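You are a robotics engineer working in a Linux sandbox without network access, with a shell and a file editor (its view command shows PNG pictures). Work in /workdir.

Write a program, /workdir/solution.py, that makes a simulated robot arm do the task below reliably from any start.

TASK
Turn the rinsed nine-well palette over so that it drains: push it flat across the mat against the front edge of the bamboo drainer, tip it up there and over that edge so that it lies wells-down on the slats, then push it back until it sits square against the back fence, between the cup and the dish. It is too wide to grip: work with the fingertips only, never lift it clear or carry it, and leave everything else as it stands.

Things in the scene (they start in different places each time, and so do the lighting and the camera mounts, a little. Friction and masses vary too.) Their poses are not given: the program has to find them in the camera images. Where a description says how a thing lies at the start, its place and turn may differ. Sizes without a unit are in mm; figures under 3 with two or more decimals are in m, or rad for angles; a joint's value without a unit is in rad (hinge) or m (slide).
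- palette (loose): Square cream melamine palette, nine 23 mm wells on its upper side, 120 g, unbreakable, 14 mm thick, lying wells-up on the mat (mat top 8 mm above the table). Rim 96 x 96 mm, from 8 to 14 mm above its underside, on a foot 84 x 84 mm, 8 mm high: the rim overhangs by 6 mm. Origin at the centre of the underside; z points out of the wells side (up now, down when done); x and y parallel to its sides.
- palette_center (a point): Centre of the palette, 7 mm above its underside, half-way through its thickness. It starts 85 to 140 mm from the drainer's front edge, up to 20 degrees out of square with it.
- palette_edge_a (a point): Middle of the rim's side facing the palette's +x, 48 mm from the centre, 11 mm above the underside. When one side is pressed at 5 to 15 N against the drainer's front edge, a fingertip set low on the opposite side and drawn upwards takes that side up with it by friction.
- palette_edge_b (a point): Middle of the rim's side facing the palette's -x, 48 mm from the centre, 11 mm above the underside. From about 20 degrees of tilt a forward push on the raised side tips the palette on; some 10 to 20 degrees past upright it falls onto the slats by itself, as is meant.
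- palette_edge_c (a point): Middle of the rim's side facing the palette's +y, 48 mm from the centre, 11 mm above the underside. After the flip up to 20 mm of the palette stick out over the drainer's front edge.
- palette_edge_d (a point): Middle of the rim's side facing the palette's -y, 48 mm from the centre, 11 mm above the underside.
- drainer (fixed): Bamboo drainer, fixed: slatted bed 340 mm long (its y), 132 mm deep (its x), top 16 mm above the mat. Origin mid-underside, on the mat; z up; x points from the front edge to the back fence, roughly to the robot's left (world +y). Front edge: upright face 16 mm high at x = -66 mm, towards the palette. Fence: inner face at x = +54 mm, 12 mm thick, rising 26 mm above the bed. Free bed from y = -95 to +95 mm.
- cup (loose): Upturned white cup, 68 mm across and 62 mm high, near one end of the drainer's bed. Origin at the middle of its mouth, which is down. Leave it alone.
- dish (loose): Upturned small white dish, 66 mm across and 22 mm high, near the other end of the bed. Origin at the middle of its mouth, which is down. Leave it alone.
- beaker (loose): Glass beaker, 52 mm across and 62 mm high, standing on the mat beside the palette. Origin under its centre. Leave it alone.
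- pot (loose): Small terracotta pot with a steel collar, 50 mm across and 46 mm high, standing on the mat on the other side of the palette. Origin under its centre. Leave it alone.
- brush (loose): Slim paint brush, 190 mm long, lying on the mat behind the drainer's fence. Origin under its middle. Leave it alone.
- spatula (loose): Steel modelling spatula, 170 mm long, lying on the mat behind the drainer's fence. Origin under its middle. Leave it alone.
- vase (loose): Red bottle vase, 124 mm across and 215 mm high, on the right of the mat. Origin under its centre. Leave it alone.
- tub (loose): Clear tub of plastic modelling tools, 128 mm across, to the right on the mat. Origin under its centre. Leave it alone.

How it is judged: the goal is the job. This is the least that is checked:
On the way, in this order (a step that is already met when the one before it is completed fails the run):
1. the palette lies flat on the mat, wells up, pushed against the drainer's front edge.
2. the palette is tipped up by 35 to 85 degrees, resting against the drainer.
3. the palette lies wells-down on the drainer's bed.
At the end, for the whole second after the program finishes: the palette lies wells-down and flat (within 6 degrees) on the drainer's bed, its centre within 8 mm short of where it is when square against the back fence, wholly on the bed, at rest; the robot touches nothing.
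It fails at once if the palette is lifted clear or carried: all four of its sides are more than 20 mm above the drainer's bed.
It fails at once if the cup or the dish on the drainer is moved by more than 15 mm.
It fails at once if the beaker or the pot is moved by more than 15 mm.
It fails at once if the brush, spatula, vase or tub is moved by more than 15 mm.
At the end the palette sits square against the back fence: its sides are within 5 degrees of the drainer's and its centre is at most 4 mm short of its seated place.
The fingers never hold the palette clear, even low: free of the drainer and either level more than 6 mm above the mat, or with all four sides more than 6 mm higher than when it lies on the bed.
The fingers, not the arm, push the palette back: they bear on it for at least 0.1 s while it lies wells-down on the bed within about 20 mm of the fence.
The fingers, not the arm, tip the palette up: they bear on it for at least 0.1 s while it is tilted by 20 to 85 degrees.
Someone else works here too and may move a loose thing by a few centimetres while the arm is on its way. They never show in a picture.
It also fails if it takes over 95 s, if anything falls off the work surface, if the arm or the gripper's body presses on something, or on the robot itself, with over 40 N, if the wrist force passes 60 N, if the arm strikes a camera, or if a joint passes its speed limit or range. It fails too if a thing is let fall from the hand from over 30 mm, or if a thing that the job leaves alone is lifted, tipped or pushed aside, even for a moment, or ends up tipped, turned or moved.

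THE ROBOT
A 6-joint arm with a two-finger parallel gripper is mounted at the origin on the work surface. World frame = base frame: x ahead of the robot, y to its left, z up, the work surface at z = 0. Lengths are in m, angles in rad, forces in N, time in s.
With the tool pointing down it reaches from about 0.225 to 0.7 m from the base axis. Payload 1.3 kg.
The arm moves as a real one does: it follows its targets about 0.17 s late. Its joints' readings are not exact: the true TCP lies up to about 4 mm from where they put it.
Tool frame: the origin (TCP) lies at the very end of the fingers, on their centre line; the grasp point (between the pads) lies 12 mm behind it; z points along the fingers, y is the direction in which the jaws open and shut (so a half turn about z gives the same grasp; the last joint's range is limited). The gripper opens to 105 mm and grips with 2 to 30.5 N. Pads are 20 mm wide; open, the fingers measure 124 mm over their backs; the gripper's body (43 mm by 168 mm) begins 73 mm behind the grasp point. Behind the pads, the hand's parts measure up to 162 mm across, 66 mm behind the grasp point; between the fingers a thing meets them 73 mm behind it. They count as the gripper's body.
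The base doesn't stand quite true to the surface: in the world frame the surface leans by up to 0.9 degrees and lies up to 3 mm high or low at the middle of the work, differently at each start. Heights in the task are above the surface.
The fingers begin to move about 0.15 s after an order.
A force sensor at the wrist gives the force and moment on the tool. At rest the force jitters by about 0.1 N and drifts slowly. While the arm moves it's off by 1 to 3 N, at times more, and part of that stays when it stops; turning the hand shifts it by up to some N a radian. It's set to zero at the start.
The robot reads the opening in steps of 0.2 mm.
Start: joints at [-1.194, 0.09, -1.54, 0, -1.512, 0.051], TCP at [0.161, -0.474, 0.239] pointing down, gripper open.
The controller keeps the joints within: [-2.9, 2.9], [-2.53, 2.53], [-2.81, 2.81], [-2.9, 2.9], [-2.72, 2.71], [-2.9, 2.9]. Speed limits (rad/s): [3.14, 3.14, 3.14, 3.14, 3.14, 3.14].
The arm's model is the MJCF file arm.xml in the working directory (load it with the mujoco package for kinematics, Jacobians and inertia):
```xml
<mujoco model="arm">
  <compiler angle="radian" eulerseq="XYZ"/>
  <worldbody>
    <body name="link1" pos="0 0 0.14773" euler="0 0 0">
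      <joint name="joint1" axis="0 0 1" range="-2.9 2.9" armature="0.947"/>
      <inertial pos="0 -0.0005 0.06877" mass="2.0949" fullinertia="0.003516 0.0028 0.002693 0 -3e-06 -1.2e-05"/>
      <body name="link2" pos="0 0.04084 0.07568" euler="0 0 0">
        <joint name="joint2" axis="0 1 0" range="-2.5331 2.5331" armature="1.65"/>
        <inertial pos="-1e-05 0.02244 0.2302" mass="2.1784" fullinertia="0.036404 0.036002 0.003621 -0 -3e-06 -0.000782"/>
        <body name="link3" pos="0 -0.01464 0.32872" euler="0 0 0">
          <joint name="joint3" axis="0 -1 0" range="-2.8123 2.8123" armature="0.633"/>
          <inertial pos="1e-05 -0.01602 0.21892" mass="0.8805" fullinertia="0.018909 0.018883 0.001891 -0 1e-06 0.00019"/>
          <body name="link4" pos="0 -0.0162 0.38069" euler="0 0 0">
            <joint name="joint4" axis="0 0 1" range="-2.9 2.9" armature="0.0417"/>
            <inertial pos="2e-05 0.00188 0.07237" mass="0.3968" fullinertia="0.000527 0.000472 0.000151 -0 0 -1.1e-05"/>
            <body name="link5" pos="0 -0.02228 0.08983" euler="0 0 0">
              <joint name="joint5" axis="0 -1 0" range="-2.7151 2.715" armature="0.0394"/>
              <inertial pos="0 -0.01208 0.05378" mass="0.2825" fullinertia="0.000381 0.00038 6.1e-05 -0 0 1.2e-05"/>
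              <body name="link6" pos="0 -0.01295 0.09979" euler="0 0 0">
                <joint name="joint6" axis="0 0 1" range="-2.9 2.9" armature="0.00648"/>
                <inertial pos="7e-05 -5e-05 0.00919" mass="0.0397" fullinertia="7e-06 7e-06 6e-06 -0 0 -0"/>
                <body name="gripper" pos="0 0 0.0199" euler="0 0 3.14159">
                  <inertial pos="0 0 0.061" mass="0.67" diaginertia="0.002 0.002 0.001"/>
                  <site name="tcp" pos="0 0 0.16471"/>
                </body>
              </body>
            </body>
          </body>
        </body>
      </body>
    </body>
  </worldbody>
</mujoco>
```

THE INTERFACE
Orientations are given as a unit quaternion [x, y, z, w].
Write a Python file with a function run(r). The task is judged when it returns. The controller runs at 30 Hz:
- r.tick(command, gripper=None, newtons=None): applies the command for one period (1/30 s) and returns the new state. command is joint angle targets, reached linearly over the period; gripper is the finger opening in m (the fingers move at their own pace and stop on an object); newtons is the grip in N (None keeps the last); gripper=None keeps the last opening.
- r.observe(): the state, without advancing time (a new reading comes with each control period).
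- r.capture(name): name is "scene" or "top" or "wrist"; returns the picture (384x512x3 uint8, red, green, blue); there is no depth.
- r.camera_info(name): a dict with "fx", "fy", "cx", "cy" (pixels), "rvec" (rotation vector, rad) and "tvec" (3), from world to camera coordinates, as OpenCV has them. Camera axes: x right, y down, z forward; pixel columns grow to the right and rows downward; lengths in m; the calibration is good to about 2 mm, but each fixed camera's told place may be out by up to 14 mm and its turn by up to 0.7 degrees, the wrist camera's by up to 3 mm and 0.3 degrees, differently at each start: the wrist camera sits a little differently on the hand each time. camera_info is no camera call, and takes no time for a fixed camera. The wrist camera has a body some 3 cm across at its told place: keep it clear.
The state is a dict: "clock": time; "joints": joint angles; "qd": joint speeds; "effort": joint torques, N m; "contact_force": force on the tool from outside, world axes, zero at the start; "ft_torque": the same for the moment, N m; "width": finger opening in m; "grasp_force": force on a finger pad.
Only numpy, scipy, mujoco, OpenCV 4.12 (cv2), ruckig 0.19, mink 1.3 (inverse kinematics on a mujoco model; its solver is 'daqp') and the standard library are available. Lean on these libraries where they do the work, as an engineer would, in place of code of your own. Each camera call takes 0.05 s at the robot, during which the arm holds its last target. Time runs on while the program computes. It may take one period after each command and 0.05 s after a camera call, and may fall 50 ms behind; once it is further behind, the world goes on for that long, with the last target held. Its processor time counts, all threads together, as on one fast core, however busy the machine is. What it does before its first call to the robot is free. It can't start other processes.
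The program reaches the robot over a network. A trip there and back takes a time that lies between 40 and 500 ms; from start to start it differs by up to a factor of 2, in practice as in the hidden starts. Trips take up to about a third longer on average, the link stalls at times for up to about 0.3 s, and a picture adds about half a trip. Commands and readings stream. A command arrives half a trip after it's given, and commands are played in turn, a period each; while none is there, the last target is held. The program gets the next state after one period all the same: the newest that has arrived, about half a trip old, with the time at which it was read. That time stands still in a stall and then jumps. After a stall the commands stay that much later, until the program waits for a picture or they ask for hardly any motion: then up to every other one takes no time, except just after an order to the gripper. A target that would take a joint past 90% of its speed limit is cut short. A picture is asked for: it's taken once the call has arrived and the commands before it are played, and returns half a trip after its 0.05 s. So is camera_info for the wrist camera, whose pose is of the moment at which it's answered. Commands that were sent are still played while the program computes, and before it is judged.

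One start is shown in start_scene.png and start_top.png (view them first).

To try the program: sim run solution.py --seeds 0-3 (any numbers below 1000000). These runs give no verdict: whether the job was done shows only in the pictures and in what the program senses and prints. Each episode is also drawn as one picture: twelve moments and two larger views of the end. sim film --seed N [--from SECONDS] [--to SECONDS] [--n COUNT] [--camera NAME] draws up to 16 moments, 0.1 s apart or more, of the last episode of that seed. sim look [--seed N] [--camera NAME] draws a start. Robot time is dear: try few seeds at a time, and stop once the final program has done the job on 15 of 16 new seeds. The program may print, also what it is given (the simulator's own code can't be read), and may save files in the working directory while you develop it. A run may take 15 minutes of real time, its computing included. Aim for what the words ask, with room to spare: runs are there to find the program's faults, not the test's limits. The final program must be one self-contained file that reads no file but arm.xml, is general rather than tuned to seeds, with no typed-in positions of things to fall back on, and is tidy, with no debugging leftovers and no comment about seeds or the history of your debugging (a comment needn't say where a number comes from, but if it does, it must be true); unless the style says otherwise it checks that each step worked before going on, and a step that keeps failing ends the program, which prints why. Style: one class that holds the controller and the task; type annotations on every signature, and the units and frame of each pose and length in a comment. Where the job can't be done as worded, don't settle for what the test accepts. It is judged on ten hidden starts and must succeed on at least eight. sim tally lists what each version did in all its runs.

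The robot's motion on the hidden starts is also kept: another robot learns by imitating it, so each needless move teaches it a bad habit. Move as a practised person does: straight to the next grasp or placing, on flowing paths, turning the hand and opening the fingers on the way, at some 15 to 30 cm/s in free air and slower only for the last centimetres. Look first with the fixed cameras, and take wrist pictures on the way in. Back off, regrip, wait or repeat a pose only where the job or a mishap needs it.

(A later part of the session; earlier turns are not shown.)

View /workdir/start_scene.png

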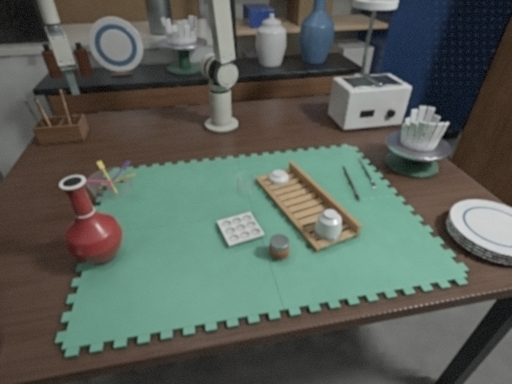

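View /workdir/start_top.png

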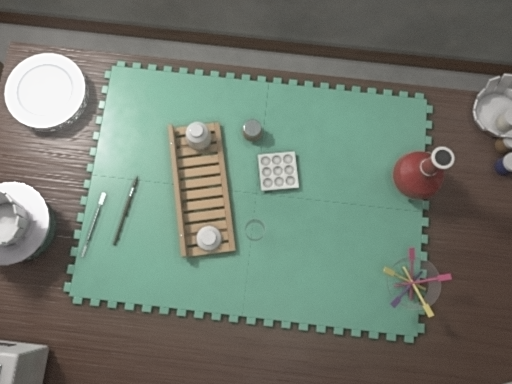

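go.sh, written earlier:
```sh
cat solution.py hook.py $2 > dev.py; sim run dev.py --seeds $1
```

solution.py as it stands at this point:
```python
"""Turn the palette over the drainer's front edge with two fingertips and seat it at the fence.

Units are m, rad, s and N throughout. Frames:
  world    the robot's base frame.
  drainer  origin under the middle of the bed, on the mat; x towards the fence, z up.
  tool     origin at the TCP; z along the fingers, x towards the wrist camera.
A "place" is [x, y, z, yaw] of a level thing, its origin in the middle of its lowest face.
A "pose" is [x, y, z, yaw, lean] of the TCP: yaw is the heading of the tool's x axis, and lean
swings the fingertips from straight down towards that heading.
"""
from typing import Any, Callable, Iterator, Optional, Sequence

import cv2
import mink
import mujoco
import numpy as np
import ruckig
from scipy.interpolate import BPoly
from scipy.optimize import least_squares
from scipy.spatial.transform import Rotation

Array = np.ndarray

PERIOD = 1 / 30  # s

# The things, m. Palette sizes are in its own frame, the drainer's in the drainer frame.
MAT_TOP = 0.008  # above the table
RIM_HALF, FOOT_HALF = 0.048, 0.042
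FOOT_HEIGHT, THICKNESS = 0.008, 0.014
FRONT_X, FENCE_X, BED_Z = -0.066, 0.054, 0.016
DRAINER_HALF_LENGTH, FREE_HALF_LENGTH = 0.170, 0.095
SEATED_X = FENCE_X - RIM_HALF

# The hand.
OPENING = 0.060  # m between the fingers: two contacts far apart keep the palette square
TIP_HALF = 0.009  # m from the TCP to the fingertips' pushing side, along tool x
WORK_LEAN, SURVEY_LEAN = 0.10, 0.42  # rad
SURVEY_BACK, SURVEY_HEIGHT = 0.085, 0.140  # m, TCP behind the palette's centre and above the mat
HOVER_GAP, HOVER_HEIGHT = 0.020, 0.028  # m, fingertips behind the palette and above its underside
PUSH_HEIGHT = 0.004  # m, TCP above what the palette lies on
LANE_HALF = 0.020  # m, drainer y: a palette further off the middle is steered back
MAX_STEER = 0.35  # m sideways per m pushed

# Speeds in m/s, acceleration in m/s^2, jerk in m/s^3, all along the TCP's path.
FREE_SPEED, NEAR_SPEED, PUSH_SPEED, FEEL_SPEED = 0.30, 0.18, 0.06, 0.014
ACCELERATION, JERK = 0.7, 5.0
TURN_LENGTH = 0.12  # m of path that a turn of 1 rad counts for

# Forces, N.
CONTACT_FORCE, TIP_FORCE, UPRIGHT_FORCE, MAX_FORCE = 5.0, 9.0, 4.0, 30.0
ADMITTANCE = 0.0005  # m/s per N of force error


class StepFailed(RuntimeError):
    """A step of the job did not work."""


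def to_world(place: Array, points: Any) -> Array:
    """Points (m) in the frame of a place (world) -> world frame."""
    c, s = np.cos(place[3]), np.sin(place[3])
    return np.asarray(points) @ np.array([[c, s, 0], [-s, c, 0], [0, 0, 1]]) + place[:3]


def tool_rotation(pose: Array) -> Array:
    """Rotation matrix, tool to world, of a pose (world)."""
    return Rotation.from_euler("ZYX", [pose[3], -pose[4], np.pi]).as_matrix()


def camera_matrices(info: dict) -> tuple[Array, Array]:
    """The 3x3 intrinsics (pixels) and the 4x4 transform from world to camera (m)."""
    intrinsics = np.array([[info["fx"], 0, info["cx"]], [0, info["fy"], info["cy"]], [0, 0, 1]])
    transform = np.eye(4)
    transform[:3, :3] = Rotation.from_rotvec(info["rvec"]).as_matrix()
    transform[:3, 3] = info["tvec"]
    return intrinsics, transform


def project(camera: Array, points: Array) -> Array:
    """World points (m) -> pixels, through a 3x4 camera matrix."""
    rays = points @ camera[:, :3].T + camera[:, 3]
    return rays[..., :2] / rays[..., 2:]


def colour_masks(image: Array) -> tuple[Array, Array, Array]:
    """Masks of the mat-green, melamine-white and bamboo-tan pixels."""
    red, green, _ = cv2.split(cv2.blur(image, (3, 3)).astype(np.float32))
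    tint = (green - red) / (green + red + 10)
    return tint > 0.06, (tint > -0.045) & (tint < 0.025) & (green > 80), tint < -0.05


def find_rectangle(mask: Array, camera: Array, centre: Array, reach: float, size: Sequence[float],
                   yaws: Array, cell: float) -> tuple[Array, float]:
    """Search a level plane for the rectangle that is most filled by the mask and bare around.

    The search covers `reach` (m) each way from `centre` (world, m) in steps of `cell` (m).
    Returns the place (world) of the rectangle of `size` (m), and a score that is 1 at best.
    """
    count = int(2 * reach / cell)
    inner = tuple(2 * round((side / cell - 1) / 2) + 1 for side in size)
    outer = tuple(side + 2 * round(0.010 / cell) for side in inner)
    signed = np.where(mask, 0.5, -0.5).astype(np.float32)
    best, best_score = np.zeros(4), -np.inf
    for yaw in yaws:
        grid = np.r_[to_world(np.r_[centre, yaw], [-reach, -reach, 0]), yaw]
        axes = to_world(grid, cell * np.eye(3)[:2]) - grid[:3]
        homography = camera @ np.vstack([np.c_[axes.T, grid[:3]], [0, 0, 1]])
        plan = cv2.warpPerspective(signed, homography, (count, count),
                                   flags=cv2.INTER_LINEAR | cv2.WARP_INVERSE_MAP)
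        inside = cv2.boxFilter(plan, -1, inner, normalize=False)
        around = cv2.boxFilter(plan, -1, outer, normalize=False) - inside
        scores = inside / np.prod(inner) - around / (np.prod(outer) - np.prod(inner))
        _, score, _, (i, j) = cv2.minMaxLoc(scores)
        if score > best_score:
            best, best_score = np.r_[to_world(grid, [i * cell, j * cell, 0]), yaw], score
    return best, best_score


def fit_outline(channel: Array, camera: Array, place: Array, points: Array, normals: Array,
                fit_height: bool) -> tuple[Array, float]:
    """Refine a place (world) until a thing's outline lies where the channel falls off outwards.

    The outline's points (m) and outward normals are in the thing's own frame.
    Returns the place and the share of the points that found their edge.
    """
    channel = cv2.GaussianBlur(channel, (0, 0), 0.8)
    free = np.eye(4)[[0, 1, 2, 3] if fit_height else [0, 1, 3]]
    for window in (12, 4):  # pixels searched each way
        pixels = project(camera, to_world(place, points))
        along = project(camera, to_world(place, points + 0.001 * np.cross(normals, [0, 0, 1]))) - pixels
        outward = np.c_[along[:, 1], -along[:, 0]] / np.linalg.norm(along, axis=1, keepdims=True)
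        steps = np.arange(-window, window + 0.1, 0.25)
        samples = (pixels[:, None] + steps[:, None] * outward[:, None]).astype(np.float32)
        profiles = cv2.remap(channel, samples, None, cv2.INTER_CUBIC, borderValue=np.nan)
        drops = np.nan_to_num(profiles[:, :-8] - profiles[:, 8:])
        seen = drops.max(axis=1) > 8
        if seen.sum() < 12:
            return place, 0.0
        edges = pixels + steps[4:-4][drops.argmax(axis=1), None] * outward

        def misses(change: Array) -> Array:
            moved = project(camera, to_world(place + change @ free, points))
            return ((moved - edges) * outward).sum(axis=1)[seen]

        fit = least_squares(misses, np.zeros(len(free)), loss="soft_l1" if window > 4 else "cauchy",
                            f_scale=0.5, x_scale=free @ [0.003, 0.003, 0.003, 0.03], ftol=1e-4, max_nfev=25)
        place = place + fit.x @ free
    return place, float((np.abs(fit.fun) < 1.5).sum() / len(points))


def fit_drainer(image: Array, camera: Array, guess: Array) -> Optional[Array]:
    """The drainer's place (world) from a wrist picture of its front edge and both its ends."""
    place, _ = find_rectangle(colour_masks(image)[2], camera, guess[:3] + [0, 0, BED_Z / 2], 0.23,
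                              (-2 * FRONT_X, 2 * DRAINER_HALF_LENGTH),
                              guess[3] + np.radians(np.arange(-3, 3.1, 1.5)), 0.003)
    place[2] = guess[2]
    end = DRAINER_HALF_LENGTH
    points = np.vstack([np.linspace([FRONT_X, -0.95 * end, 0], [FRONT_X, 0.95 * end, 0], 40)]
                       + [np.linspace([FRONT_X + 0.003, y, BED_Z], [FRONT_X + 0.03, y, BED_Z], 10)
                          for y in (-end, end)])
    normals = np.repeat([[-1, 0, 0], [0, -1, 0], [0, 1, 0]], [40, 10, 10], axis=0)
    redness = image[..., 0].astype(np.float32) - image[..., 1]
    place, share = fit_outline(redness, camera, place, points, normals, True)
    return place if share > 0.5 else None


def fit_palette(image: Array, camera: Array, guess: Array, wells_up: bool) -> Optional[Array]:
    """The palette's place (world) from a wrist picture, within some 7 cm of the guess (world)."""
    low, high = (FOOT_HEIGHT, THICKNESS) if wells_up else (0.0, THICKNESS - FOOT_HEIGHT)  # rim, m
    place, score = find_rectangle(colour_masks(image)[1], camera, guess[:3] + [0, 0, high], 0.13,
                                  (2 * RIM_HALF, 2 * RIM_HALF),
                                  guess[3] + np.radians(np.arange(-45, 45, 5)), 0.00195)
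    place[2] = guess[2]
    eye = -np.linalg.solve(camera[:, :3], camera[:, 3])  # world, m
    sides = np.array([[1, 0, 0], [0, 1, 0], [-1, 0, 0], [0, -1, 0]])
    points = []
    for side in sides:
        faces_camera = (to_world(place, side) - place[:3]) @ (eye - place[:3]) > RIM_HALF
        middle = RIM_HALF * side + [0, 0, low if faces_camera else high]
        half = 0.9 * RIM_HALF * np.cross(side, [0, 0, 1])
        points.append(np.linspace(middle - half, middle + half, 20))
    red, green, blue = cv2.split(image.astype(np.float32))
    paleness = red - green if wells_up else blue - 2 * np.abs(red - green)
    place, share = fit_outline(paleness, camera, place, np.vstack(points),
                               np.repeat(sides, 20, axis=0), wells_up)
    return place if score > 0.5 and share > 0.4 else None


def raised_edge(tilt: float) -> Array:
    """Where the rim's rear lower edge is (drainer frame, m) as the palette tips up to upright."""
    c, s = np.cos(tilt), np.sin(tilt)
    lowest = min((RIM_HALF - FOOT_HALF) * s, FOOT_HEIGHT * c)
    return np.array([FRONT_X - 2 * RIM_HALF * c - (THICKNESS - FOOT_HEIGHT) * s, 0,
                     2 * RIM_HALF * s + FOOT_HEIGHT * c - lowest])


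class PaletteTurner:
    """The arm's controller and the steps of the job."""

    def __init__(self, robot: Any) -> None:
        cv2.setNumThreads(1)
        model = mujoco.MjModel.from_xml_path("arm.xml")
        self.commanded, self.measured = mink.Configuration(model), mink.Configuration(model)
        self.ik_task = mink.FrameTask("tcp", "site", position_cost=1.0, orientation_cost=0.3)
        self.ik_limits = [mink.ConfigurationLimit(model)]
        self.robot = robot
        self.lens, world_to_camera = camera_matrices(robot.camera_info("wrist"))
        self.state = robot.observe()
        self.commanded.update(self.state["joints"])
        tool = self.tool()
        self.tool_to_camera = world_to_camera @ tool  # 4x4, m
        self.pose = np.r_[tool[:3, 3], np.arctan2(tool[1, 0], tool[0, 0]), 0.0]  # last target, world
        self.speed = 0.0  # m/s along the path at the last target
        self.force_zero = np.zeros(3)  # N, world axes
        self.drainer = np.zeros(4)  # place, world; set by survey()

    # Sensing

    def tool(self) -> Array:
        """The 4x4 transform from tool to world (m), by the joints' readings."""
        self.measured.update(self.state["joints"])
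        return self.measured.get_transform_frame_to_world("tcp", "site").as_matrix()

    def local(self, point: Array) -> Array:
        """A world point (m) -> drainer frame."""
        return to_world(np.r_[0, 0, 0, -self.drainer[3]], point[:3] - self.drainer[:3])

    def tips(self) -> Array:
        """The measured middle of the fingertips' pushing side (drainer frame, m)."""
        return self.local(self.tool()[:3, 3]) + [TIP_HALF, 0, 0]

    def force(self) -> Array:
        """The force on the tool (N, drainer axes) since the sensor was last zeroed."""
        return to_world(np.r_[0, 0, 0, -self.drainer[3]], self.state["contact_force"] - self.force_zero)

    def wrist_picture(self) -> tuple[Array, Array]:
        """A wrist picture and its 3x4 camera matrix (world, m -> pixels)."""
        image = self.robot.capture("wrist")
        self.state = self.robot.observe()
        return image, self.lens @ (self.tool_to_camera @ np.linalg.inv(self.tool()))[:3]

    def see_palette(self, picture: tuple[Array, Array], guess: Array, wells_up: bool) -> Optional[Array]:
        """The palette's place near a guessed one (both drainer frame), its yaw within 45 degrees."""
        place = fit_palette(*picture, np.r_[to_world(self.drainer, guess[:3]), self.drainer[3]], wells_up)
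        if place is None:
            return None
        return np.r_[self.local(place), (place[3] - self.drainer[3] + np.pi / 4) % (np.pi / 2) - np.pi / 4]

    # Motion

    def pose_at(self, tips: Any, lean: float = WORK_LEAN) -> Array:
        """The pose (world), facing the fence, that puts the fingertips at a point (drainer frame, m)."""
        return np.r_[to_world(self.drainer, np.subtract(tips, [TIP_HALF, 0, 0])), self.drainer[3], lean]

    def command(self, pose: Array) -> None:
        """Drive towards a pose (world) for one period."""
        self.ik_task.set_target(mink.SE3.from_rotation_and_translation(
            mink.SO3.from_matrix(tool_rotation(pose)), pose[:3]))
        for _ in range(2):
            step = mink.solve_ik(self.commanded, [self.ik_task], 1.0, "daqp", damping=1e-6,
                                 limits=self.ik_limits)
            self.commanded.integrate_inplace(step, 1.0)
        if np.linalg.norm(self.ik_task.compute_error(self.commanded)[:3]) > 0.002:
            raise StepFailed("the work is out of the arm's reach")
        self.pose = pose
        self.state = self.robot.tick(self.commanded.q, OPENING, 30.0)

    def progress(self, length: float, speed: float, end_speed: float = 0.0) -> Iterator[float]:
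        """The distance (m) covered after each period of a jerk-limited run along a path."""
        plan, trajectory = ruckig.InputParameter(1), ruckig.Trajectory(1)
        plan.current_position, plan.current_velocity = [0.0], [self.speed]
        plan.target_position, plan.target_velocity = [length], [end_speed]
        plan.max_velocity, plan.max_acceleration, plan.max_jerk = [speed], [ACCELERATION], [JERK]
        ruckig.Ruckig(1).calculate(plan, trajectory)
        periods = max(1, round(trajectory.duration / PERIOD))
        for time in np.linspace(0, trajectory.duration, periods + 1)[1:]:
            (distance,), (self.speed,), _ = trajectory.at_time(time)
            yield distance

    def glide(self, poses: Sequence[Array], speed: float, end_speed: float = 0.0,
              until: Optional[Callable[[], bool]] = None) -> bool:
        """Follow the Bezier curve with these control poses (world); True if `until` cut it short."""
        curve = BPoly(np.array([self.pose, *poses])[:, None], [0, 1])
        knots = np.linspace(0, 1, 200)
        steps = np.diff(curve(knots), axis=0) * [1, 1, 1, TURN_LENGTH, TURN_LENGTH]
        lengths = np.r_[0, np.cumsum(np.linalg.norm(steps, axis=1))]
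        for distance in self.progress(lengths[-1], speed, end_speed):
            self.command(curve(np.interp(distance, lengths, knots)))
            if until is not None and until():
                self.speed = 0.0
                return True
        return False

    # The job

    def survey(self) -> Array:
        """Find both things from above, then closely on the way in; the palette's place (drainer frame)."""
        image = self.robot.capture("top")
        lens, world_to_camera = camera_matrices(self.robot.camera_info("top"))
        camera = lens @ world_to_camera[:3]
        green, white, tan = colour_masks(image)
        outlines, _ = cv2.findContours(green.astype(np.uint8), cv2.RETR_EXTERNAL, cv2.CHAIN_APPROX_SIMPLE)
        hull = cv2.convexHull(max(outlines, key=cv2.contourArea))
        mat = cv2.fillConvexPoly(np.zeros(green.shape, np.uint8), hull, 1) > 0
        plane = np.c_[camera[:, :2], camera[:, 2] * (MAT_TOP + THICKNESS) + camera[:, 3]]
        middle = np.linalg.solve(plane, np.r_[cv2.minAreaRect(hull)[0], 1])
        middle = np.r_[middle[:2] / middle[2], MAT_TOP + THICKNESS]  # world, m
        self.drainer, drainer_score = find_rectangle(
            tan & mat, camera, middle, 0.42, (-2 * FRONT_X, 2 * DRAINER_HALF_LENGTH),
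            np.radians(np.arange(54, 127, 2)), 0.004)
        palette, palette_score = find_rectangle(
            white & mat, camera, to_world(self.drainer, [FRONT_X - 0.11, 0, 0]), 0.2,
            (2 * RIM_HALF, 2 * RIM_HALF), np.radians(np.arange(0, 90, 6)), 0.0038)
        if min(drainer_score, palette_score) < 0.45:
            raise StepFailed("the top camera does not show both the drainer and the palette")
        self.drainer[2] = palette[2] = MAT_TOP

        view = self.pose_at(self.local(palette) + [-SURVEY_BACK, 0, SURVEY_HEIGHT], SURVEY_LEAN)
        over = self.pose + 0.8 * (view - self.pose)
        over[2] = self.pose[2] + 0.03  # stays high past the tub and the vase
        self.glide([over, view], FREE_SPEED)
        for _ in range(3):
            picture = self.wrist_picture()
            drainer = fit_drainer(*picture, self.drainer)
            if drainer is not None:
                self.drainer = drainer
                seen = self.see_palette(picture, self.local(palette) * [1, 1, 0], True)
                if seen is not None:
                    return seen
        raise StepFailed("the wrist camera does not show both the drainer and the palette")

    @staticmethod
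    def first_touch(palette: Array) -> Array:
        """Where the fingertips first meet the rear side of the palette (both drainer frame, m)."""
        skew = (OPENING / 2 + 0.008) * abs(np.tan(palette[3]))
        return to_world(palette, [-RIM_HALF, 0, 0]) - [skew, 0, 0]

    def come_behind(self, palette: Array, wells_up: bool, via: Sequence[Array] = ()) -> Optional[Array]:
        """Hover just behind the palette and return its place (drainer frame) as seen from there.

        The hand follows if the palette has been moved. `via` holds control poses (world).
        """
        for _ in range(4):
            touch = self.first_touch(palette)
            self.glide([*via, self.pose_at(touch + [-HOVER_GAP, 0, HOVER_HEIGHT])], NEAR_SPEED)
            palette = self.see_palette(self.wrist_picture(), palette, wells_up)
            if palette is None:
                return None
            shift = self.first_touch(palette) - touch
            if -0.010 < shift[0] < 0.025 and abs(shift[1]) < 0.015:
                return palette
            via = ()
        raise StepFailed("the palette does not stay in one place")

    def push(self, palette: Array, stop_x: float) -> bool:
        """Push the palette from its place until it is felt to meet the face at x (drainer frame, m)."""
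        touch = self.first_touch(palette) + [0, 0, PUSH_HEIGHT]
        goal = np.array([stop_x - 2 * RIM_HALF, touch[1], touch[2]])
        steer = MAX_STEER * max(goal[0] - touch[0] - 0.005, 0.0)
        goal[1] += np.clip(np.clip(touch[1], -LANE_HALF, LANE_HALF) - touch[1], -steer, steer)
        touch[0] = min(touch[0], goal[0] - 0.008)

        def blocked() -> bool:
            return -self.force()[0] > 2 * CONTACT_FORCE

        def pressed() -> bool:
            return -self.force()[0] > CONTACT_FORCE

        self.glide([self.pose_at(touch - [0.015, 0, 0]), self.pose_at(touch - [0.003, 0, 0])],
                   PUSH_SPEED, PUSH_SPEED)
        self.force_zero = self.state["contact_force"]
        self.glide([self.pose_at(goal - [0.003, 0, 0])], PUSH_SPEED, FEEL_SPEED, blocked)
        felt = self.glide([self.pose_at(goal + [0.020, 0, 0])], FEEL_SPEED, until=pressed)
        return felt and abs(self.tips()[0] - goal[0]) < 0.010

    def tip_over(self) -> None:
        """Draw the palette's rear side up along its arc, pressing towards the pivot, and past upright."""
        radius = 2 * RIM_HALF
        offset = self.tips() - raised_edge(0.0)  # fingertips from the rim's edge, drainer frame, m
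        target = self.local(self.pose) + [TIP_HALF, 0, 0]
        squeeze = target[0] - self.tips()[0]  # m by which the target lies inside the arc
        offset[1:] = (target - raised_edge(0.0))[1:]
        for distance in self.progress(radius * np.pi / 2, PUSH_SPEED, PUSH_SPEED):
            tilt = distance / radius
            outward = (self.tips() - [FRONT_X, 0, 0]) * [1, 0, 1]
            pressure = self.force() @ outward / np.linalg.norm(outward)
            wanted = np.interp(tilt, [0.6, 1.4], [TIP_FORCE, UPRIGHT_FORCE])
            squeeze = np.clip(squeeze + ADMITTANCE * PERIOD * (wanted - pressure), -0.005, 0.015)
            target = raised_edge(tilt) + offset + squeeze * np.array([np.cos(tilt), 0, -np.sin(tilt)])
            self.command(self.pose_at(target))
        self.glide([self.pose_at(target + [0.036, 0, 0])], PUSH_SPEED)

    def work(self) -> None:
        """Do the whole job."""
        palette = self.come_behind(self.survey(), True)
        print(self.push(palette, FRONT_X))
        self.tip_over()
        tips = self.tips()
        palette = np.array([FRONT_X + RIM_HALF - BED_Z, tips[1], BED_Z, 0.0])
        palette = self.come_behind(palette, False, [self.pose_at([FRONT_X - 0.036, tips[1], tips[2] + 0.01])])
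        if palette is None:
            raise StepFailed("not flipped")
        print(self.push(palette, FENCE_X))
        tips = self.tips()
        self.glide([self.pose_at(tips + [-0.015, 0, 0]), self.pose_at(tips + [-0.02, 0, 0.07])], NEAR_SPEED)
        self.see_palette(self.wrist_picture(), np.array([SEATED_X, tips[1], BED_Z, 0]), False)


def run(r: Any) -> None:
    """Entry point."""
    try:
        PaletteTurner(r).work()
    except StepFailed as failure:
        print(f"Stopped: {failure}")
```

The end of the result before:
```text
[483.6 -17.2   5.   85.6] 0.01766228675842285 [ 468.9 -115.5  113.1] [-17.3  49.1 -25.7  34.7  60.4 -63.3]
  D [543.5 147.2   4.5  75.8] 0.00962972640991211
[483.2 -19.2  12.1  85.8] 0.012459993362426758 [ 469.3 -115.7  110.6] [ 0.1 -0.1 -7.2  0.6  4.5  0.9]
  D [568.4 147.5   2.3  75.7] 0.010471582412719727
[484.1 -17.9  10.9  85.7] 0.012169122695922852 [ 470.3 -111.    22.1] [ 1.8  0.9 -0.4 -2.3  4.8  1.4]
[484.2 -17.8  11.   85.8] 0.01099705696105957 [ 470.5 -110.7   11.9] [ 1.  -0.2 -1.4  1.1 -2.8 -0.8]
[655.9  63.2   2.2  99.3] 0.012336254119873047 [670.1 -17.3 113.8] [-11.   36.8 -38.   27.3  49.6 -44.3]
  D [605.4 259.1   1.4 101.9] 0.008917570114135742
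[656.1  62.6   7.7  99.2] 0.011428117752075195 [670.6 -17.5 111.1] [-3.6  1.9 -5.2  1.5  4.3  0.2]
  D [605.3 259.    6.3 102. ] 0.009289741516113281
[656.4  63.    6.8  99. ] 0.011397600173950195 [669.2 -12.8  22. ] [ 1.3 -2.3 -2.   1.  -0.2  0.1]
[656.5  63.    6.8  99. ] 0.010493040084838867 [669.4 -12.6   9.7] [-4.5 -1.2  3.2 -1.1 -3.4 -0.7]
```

```bash
cd /workdir; cat > dbg.py <<'E'
import solution as S_, cv2, numpy as np
_f=S_.fit_outline; OUT=[]
def f(ch,cam,pl,pts,n,h):
    p,s=_f(ch,cam,pl,pts,n,h)
    v=cv2.cvtColor(cv2.normalize(ch,None,0,255,cv2.NORM_MINMAX).astype(np.uint8),cv2.COLOR_GRAY2BGR)
    for q,c in((pl,(255,0,0)),(p,(0,0,255))):
        for u in S_.project(cam,S_.to_world(q,pts)):cv2.circle(v,tuple(int(round(a)) for a in u),1,c,-1)
    cv2.putText(v,'%.2f'%s,(5,375),0,.7,(0,255,0),2);OUT.append(v);return p,s
S_.fit_outline=f
def save(n=4):
    while len(OUT)%n:OUT.append(OUT[0]*0)
    cv2.imwrite('a.png',np.vstack([np.hstack(OUT[i:i+n]) for i in range(0,len(OUT),n)]))
E
python -c "
import dbg;exec(open('t1.py').read());dbg.save(3)" >/dev/null
```

View /workdir/a.png

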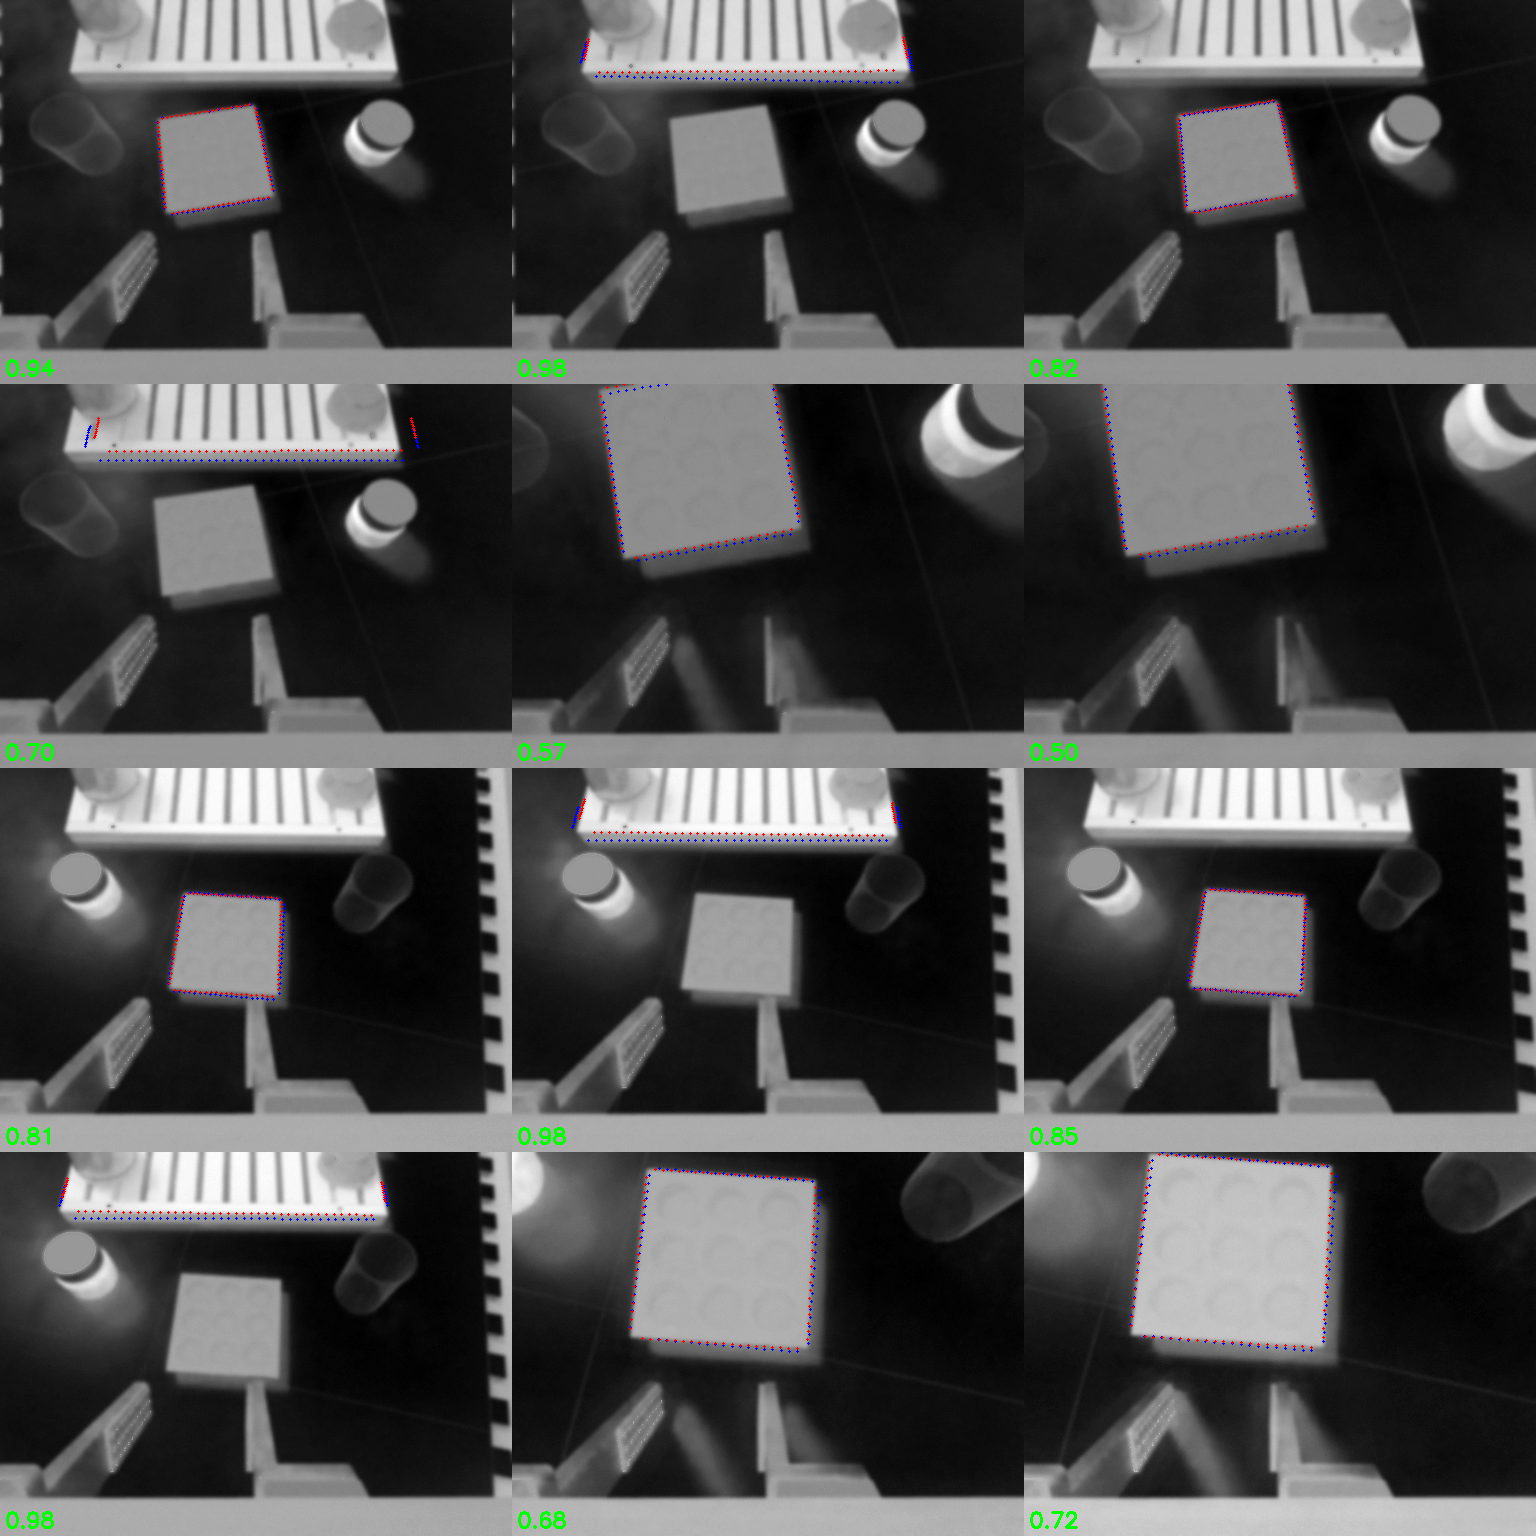

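```bash
cd /workdir; python - <<'E'
s=open('solution.py').read()
s=s.replace('''def colour_masks(image: Array)''','''def greenness(image: Array) -> Array:
    """How far each pixel leans from red to green, whatever its brightness."""
    red, green, _ = cv2.split(image.astype(np.float32))
    return (green - red) / (green + red + 10)


def colour_masks(image: Array)''')
s=s.replace('''    red, green, _ = cv2.split(cv2.blur(image, (3, 3)).astype(np.float32))
    tint = (green - red) / (green + red + 10)
''','''    tint = greenness(cv2.blur(image, (3, 3)))
''').replace("(green > 80)","(image[..., 1] > 80)")
s=s.replace('''    place, _ = find_rectangle(colour_masks(image)[2], camera,''','''    _, white, tan = colour_masks(image)
    place, _ = find_rectangle(tan | white, camera,''')
s=s.replace('''    redness = image[..., 0].astype(np.float32) - image[..., 1]
''','').replace("fit_outline(redness,","fit_outline(-300 * greenness(image),")
s=s.replace("red - green if wells_up else blue","blue")
s=s.replace('''        image = self.robot.capture("wrist")
''','''        for _ in range(SETTLE_PERIODS):
            self.command(self.pose)
        image = self.robot.capture("wrist")
''').replace("PERIOD = 1 / 30  # s\n","PERIOD = 1 / 30  # s\nSETTLE_PERIODS = 6  # the arm catches up with its target in this time\n")
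open('solution.py','w').write(s)
E
python -c "
import dbg;exec(open('t1.py').read());dbg.save(3)"; sh go.sh 0-1
```

View /workdir/a.png

```text
[483.5 -16.    2.7  85.5] 0.017659902572631836 [ 468.9 -115.5  113.1] [-17.3  49.1 -25.7  34.7  60.4 -63.3]
  D [540.9 135.    4.8  75.5] 0.009702920913696289
[483.  -16.5   8.5  85.7] 0.012673377990722656 [ 469.3 -115.7  110.6] [ 0.1 -0.1 -7.2  0.6  4.5  0.9]
  D [-1210.1  4104.5 -4000.6    76.8] 0.012714862823486328
[483.9 -17.5   9.9  85.5] 0.013696432113647461 [ 470.3 -111.    22.1] [ 1.8  0.9 -0.4 -2.3  4.8  1.4]
[484.1 -17.5  10.   85.5] 0.012853622436523438 [ 470.5 -110.7   11.9] [ 1.  -0.2 -1.4  1.1 -2.8 -0.8]
[655.3  64.5  -0.2  99.2] 0.013610363006591797 [670.1 -17.3 113.8] [-11.   36.8 -38.   27.3  49.6 -44.3]
  D [608.4 246.2   1.7 101.9] 0.010754823684692383
[655.6  64.    5.4  99.3] 0.014203071594238281 [670.6 -17.5 111.1] [-3.6  1.9 -5.2  1.5  4.3  0.2]
  D [608.7 245.7   6.6 101.7] 0.010248184204101562
[656.3  63.5   6.3  99.3] 0.014244556427001953 [669.2 -12.8  22. ] [ 1.3 -2.3 -2.   1.  -0.2  0.1]
[656.3  63.4   6.3  99.3] 0.013887643814086914 [669.4 -12.6   9.7] [-4.5 -1.2  3.2 -1.1 -3.4 -0.7]
seed 0: ran (17.26 s)
  peaks (forces smoothed over 0.04 s; joint_speed as a share of its limit): {'wrist_N': 22.91, 'joint_speed': 0.33}
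  printed:
    3.2 see [-161.2   18.    -0.8    9.9] dr [540.1 133.9   9.9  75.7]
    4.7 see [-162.5   16.7    0.1    9.7] dr [540.1 133.9   9.9  75.7]
    4.7-6.9 push True tips [-163.1    8.5    4. ] F [-6.  -0.7 -0.2] maxF [6.  1.1 1.5]
    True
    6.9-10.2 tip_over None tips [-50.1   8.3  89.6] F [0.4 0.6 2.1] maxF [21.1  4.1 11. ]
    11.6 see [-50.8   8.2  16.    0.5] dr [540.1 133.9   9.9  75.7]
    12.5 see [-50.4   8.8  16.    0.3] dr [540.1 133.9   9.9  75.7]
    12.5-14.6 push True tips [-43.9   8.   20. ] F [-5.3  0.6  1.3] maxF [5.3 1.6 1.4]
    True
    15.9 see [ 2.3  6.4 16.   0.6] dr [540.1 133.9   9.9  75.7]
    log 81395
seed 1: ran (18.03 s)
  peaks (forces smoothed over 0.04 s; joint_speed as a share of its limit): {'wrist_N': 11.38, 'joint_speed': 0.3}
  printed:
    3.9 see [-188.    -7.2   -0.5   -3. ] dr [608.7 245.    6.6 102.4]
    5.3 see [-188.6   -7.9    0.2   -3.1] dr [608.7 245.    6.6 102.4]
    5.3-7.9 push True tips [-162.1   -5.5    4.4] F [-5.2 -1.1 -0.4] maxF [5.2 1.2 1.5]
    True
    7.9-11.2 tip_over None tips [-44.3  -4.6  90. ] F [-0.1 -0.2  1.1] maxF [11.3  3.7  8.2]
    12.5 see [-49.   -6.4  16.    0.5] dr [608.7 245.    6.6 102.4]
    13.4 see [-48.9  -6.4  16.    0.4] dr [608.7 245.    6.6 102.4]
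    13.4-15.5 push True tips [-42.9  -6.5  20.1] F [-5.1 -0.3  5. ] maxF [5.1 1.2 5.3]
    True
    16.7 see [ 0.2 -6.3 16.  -1.2] dr [608.7 245.    6.6 102.4]
    log 66757
seed 0 drawn, picture: /workdir/pics/film_8_0.png
seed 1 drawn, picture: /workdir/pics/film_8_1.png
2 run
```

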